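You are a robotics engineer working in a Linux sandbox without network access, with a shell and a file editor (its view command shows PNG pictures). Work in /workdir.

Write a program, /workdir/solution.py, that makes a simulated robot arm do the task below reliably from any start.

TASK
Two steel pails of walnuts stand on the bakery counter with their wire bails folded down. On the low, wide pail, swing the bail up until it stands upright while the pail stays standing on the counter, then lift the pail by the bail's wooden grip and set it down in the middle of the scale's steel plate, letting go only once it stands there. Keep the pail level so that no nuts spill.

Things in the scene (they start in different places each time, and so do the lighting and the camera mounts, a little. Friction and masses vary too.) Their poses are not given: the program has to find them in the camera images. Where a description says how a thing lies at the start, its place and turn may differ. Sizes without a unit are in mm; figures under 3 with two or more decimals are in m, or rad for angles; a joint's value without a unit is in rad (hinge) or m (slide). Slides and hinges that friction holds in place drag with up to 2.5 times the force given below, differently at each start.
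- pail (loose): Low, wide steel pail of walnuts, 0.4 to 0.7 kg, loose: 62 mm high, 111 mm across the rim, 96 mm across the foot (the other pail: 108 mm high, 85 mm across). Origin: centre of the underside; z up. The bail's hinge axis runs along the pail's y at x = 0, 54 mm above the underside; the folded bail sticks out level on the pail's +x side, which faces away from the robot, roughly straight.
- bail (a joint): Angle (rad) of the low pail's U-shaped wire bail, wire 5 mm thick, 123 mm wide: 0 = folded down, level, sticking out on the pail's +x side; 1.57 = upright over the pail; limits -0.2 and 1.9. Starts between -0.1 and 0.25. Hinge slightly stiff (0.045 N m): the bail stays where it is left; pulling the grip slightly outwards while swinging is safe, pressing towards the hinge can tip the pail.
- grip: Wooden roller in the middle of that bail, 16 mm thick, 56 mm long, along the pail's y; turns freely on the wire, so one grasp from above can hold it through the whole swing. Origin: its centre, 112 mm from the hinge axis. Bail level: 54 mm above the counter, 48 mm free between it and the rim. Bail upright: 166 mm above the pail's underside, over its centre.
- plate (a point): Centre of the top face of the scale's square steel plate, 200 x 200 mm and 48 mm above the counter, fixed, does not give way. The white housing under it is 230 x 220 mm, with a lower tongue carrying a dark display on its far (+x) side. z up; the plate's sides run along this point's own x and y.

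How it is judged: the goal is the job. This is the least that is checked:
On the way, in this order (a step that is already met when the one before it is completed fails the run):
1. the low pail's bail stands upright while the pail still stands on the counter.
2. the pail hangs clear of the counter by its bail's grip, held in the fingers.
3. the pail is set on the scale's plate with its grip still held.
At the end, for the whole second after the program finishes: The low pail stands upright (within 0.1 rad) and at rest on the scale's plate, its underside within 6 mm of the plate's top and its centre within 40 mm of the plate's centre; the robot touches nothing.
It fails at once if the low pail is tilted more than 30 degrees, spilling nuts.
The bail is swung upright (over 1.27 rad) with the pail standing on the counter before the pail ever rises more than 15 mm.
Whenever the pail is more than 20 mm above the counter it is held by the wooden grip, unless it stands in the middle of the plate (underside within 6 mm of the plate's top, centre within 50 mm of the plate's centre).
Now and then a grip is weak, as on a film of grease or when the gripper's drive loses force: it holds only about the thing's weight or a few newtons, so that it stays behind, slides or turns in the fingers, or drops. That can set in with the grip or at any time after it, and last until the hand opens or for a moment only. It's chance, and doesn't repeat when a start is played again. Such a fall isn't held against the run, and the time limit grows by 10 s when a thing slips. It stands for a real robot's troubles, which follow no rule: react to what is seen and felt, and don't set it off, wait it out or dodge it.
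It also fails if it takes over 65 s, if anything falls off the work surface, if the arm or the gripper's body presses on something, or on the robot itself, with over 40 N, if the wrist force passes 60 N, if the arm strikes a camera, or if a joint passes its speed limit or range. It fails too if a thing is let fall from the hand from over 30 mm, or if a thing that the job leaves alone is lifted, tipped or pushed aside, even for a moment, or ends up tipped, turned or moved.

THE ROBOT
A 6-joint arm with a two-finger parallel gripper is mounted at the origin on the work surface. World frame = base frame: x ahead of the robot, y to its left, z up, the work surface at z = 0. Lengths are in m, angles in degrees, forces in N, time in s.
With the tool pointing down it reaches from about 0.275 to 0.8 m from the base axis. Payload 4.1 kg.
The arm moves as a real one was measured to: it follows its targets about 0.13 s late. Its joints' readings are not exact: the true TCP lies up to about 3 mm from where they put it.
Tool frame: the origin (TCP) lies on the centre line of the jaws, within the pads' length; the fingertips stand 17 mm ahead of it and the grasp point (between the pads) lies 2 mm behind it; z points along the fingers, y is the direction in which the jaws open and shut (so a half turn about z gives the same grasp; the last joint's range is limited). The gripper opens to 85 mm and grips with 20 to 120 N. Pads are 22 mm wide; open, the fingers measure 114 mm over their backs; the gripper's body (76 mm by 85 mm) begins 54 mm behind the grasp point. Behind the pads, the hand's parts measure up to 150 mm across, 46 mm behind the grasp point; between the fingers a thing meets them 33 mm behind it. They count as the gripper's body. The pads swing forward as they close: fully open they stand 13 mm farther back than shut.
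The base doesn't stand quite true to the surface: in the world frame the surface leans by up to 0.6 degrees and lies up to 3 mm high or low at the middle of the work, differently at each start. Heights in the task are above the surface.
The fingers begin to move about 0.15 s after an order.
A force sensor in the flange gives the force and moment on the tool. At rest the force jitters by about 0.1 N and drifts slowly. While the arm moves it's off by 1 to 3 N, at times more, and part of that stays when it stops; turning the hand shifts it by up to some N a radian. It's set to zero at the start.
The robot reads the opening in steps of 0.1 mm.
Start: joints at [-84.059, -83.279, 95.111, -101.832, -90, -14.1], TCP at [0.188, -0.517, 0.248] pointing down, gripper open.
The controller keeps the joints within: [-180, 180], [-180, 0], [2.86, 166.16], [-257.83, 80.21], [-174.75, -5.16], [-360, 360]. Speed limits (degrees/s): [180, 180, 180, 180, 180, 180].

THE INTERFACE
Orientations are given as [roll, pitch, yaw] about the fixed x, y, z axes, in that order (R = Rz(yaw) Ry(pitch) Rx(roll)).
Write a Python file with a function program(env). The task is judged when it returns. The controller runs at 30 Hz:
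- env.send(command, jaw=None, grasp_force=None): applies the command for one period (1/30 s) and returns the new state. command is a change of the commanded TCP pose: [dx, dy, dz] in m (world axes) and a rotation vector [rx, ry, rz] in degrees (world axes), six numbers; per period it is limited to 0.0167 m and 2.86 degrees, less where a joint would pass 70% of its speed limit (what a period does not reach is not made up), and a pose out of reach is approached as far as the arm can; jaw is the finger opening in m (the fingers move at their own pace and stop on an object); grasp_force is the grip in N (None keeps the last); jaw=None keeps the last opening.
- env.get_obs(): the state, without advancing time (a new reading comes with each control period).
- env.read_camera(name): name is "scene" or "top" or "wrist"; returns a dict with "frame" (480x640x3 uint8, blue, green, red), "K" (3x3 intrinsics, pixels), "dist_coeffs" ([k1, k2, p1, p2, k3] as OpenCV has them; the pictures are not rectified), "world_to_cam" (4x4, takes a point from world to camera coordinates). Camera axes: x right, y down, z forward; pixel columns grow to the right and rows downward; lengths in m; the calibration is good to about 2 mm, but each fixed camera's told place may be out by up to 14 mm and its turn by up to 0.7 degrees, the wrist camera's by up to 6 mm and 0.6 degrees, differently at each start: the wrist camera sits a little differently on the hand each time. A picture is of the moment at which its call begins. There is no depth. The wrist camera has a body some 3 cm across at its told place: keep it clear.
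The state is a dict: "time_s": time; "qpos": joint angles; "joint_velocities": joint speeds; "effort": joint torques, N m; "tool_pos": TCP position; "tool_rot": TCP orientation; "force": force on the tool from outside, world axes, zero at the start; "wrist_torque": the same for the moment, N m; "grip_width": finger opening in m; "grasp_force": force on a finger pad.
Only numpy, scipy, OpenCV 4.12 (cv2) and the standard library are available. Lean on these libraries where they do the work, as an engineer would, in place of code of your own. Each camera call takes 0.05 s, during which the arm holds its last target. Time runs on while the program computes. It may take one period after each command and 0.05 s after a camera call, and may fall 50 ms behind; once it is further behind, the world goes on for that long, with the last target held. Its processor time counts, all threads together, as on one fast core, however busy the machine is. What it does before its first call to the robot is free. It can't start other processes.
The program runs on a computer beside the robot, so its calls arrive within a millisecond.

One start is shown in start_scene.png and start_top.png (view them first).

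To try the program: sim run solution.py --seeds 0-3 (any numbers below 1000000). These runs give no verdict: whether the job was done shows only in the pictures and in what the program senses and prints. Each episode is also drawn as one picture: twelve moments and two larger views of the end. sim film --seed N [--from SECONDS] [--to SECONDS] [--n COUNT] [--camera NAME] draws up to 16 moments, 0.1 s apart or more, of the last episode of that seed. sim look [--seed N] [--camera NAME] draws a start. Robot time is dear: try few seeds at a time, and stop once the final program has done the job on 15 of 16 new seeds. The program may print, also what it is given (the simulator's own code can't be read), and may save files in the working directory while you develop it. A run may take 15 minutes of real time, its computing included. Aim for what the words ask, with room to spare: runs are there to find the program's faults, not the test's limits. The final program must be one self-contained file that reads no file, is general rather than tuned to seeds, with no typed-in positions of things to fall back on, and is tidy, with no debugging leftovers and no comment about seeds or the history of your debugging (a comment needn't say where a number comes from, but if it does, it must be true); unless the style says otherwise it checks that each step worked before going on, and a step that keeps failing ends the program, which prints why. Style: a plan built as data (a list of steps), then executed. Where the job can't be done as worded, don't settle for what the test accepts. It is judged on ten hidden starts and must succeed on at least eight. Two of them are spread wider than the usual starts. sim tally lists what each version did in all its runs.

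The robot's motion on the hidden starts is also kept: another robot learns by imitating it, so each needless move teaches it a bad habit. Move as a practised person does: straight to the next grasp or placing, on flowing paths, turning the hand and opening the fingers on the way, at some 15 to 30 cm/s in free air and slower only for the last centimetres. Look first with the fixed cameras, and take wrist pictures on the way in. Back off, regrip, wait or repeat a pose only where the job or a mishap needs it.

View /workdir/start_scene.png

View /workdir/start_top.png

```bash
cd /workdir; ls -la; sim --help; sim run --help; sim look --help; sim film --help; nproc; python3 -c "import cv2,scipy;print(cv2.__version__,scipy.__version__)"
```

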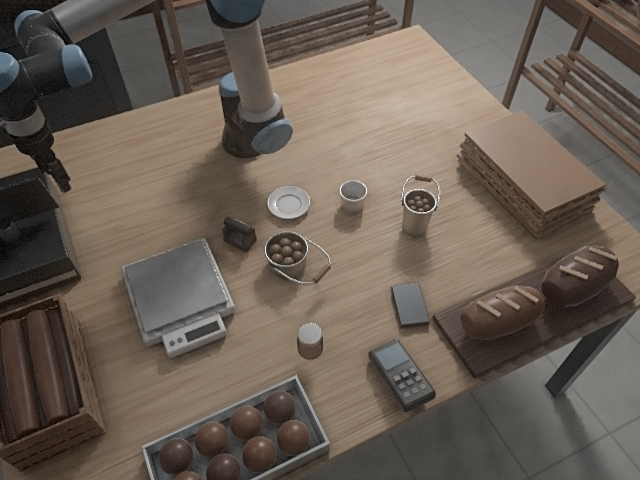

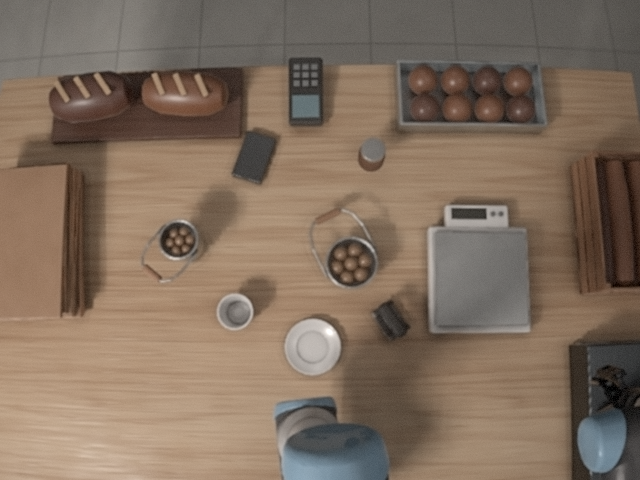

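```text
total 844
drwxr-xr-x  3 agent agent   4096 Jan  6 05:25 .
drwxr-xr-x 23 root  root    4096 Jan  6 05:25 ..
drwxr-xr-x  2 agent agent   4096 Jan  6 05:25 pics
-rw-r--r--  1 agent agent 445121 Jan  1  1970 start_scene.png
-rw-r--r--  1 agent agent 402442 Jan  1  1970 start_top.png
usage: sim [-h] {run,look,film,tally} ...

positional arguments:
  {run,look,film,tally}

options:
  -h, --help            show this help message and exit
usage: sim run [-h] [--seeds SEEDS] [--film] program

positional arguments:
  program

options:
  -h, --help     show this help message and exit
  --seeds SEEDS
  --film
usage: sim look [-h] [--seed SEED] [--camera CAMERA]

options:
  -h, --help       show this help message and exit
  --seed SEED
  --camera CAMERA
usage: sim film [-h] [--seed SEED] [--from START] [--to STOP] [--n N]
                [--camera CAMERA]

options:
  -h, --help       show this help message and exit
  --seed SEED
  --from START
  --to STOP
  --n N
  --camera CAMERA
4
4.12.0 1.16.1
```

```bash
cd /workdir; mkdir -p d; for s in 0 1 2; do sim look --seed $s --camera top; done; sim look --seed 0 --camera wrist; sim look --seed 0; ls pics
cat > grab.py <<'E'
import numpy as np, cv2, pickle, time
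def program(env):
    o=env.get_obs(); d={'obs':o}
    for n in ('top','scene','wrist'):
        d[n]=env.read_camera(n)
    np.set_printoptions(precision=4,suppress=True)
    print(o)
    for n in ('top','scene','wrist'):
        print(n,d[n]['K'],d[n]['dist_coeffs'],np.linalg.inv(d[n]['world_to_cam']))
    pickle.dump(d,open('d/g_%d.pkl'%int(time.time()*1000),'wb'))
E
sim run grab.py --seeds 0; ls d pics
```

```text
picture: /workdir/pics/look_1.png
picture: /workdir/pics/look_2.png
picture: /workdir/pics/look_3.png
picture: /workdir/pics/look_4.png
picture: /workdir/pics/look_5.png
look_1.png
look_2.png
look_3.png
look_4.png
look_5.png
seed 0: ran (1.45 s)
  peaks (forces smoothed over 0.04 s; joint_speed as a share of its limit): {'wrist_N': 0.02, 'joint_speed': 0.0}
  printed:
    {'time_s': 0.0, 'qpos': array([ -84.0591,  -83.2794,   95.1115, -101.8316,  -90.0002,  -14.1009]), 'joint_velocities': array([ 0.0882, -0.0369, -0.1561, -0.106 , -0.1109, -0.0334]), 'effort': array([ -0.0922, -27.7893, -22.7158,  -2.5275,   0.0005,   0.0014]), 'tool_pos': array([ 0.1885, -0.5167,  0.2483]), 'tool_rot': array([179.9999,   0.0005, -69.9581]), 'force': array([0., 0., 0.]), 'wrist_torque': array([-0.    , -0.0006,  0.0004]), 'grasp_force': 0.0, 'grip_width': 0.085396}
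    top [[559.6549   0.     320.029 ]
     [  0.     559.6549 244.0146]
     [  0.       0.       1.    ]] [-0.1631  0.      0.      0.      0.    ] [[-0.013  -0.9892  0.1459  0.3409]
     [-0.9999  0.0135  0.0024 -0.0176]
     [-0.0043 -0.1458 -0.9893  1.2109]
     [ 0.      0.      0.      1.    ]]
    scene [[567.5637   0.     312.4786]
     [  0.     567.5637 235.7943]
     [  0.       0.       1.    ]] [0.0479 0.     0.     0.     0.    ] [[ 0.4227  0.7297 -0.5375  1.263 ]
     [ 0.9062 -0.3329  0.2608 -0.3718]
     [ 0.0114 -0.5973 -0.802   1.2437]
     [ 0.      0.      0.      1.    ]]
    wrist [[371.6641   0.     323.0485]
     [  0.     371.6641 237.4113]
     [  0.       0.       1.    ]] [-0.0181  0.      0.      0.      0.    ] [[-0.9395 -0.3264 -0.1045  0.2202]
     [-0.3427  0.8945  0.287  -0.5893]
     [-0.0002  0.3054 -0.9522  0.3728]
     [ 0.      0.      0.      1.    ]]
1 run
d:
g_1799213183657.pkl

pics:
look_1.png
look_2.png
look_3.png
look_4.png
look_5.png
```

```bash
cd /workdir; sed -i '/print/d' grab.py; for s in $(seq 3 14); do sim look --seed $s --camera top >/dev/null; done; ls pics; python3 -c "
import cv2,numpy as np
print(cv2.imread('pics/look_1.png').shape)
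I=[cv2.imread('pics/look_%d.png'%i) for i in [1,2,3]+list(range(6,18))]
cv2.imwrite('m1.png',np.vstack([np.hstack(I[i*3:i*3+3]) for i in range(3)]))
cv2.imwrite('m2.png',np.vstack([np.hstack(I[i*3:i*3+3]) for i in range(3,5)]))
"
```

View /workdir/m1.png

View /workdir/m2.png

View /workdir/pics/look_4.png

```text
look_1.png
look_10.png
look_11.png
look_12.png
look_13.png
look_14.png
look_15.png
look_16.png
look_17.png
look_2.png
look_3.png
look_4.png
look_5.png
look_6.png
look_7.png
look_8.png
look_9.png
(480, 640, 3)
```

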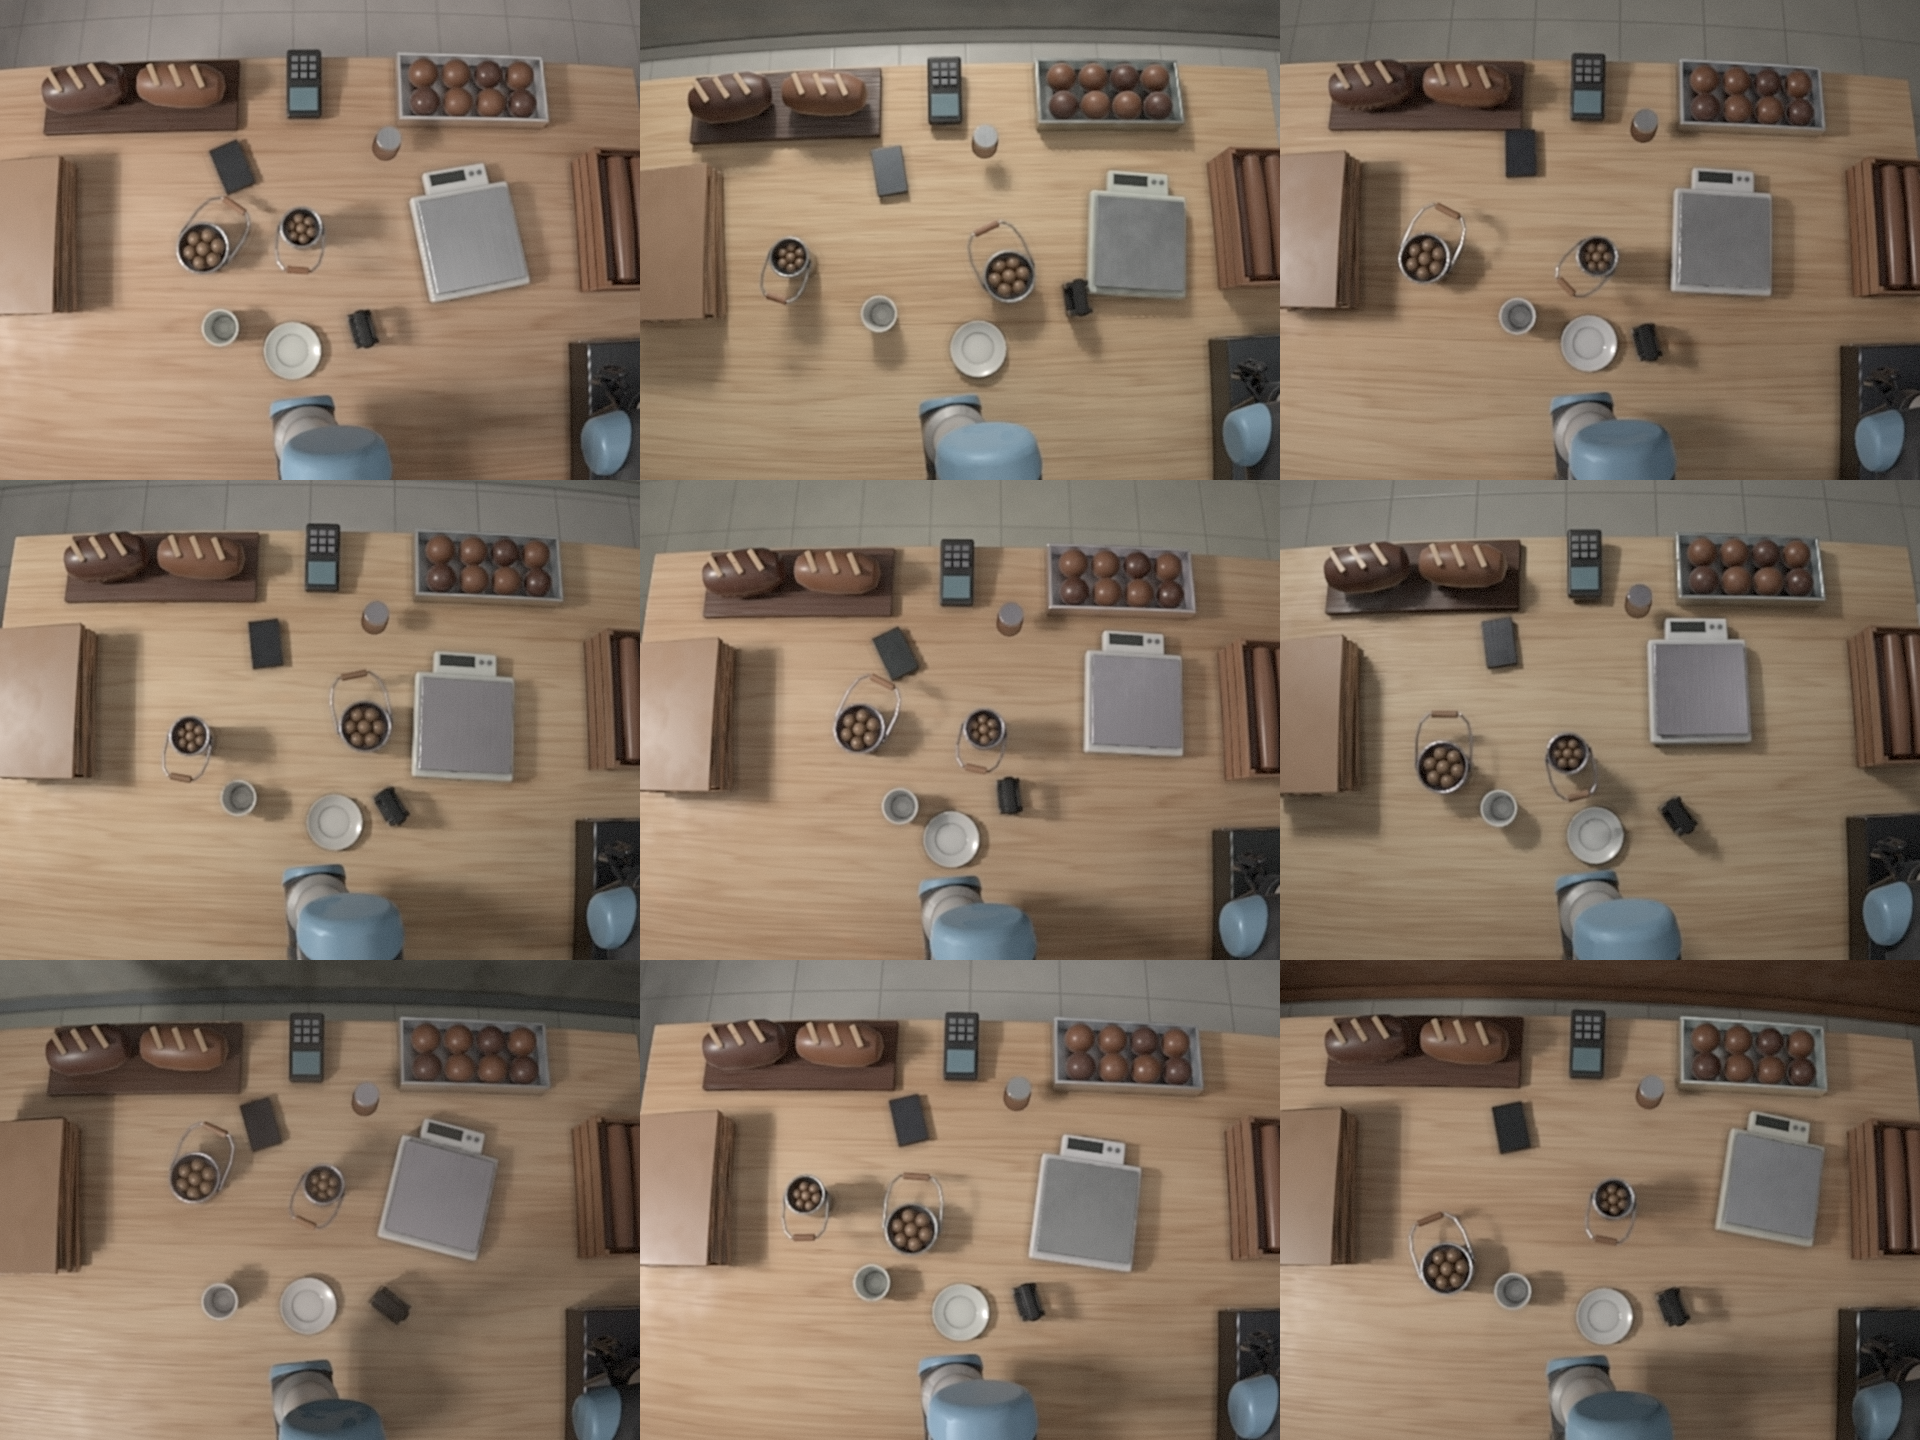

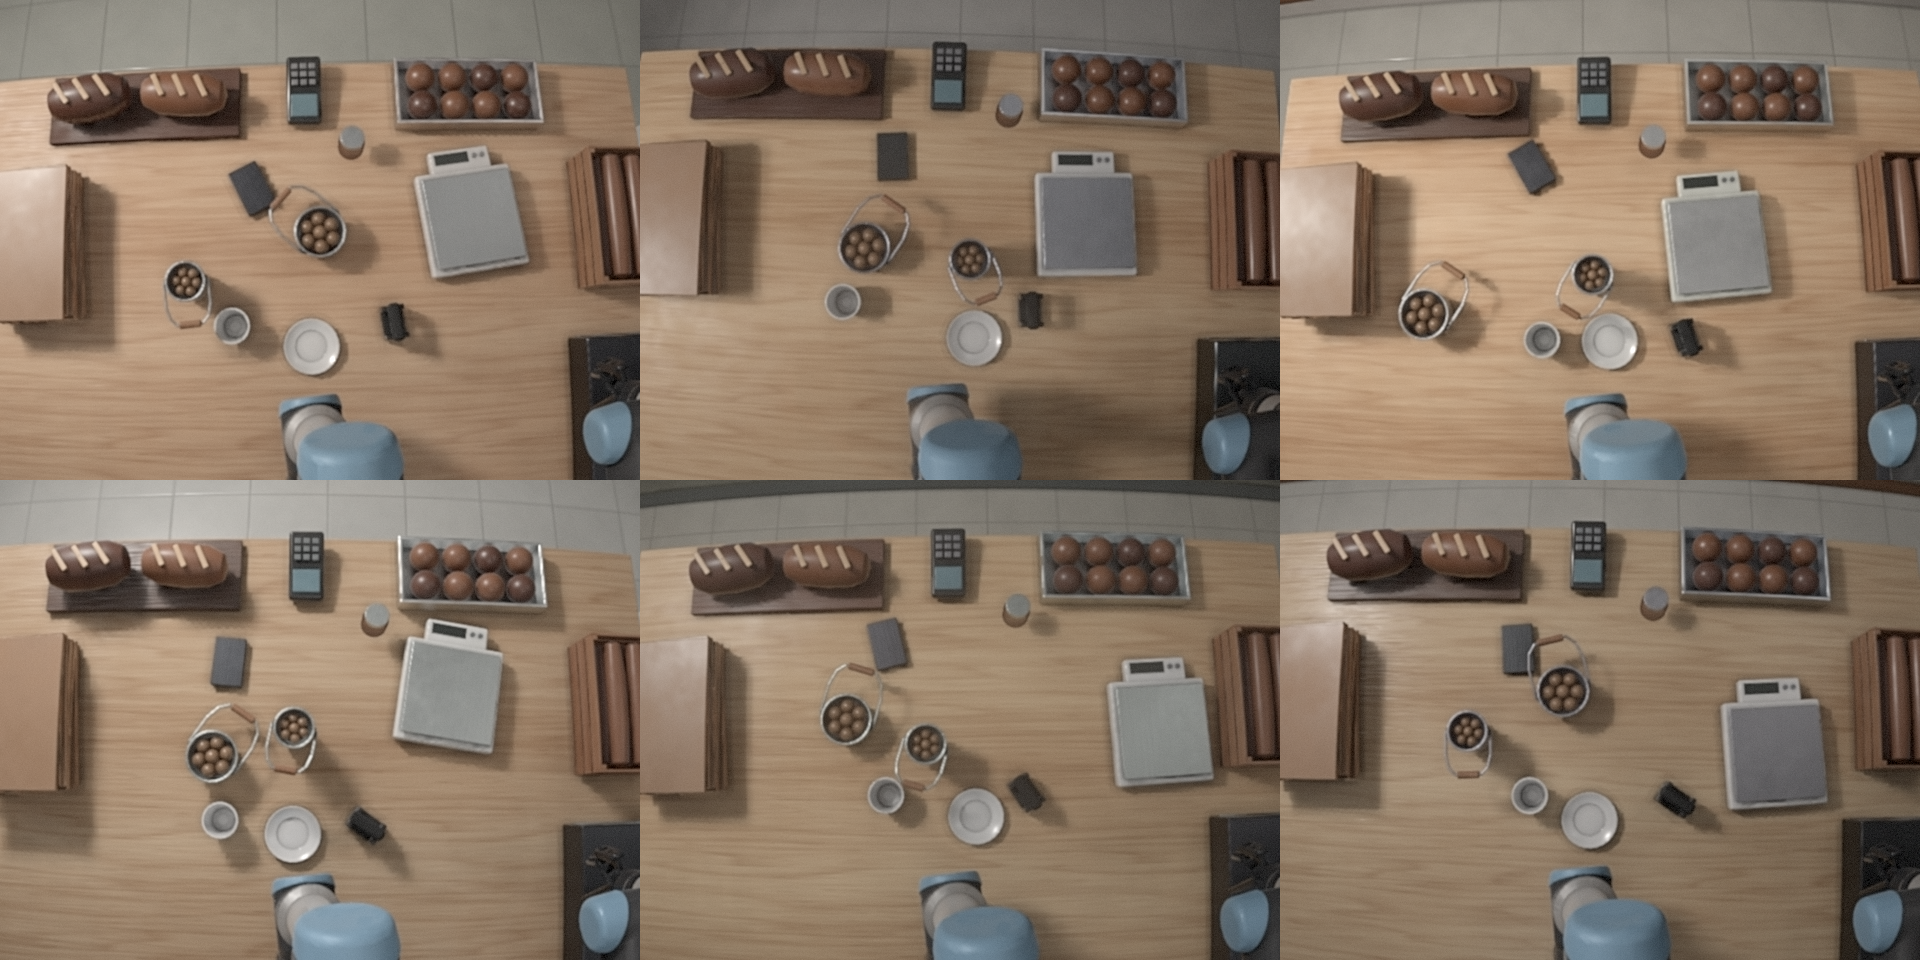

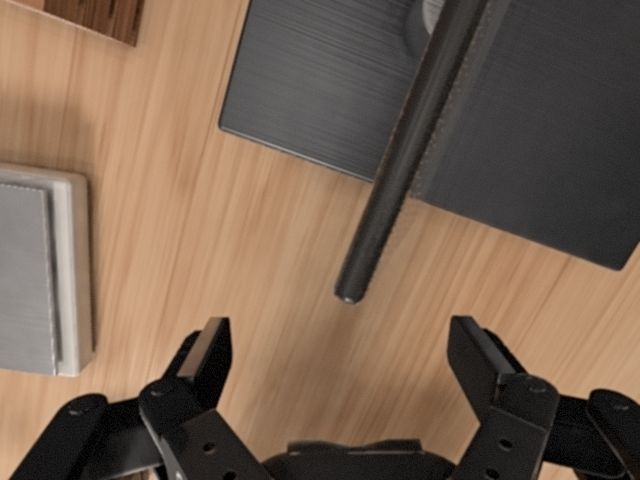

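```bash
cd /workdir; python3 -c "
import cv2,numpy as np
I=[cv2.imread('pics/look_%d.png'%i) for i in [1,9,8,13]]
J=[cv2.resize(i[140:340,120:540],None,fx=2.3,fy=2.3,interpolation=cv2.INTER_CUBIC) for i in I]
cv2.imwrite('m1.png',np.vstack([np.hstack(J[:2]),np.hstack(J[2:])]))
"
cat > grab.py <<'E'
import numpy as np, cv2, pickle, time
from scipy.spatial.transform import Rotation as R
def program(env):
    o=env.get_obs(); d={'obs':o,'w':[]}
    for n in ('top','scene','wrist'):
        d[n]=env.read_camera(n)
    p0=np.array(o['tool_pos'])
    p=p0.copy()
    for tgt,rot,n in (([0.5,-0.3,0.28],-25,45),([0.55,0.1,0.26],-25,45),([0.62,0.17,0.16],0,25)):
        a=p.copy(); s0=0
        for i in range(1,n+1):
            t=i/n; s=t**3*(10-15*t+6*t*t); q=a+(np.array(tgt)-a)*s
            env.send(list(q-p)+[0,0,rot*(s-s0)]); p=q; s0=s
        for i in range(8): o=env.send([0]*6)
        d['w'].append((o,env.read_camera('wrist')))
        print(o['tool_pos'],o['force'])
    pickle.dump(d,open('d/g0.pkl','wb'))
    cv2.imwrite('m2.png',np.vstack([np.hstack([d['w'][0][1]['frame'],d['w'][1][1]['frame']]),np.hstack([d['w'][2][1]['frame'],env.read_camera('scene')['frame']])]))
E
sim run grab.py --seeds 0
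```

View /workdir/m1.png

View /workdir/m2.png

```text
seed 0: ran (6.28 s)
  peaks (forces smoothed over 0.04 s; joint_speed as a share of its limit): {'wrist_N': 1.3, 'joint_speed': 0.46}
  printed:
    [ 0.49997576 -0.30001255  0.27998367] [ 2.36147806 -1.10628069 -0.61260794]
    [0.54995587 0.09967323 0.26000674] [ 3.60131282 -3.01508634 -1.10912732]
    [0.6199052  0.1696655  0.16002544] [ 3.27634189 -2.97219886 -0.21440176]
seed 0 drawn, picture: /workdir/pics/film_2_0.png
1 run
```

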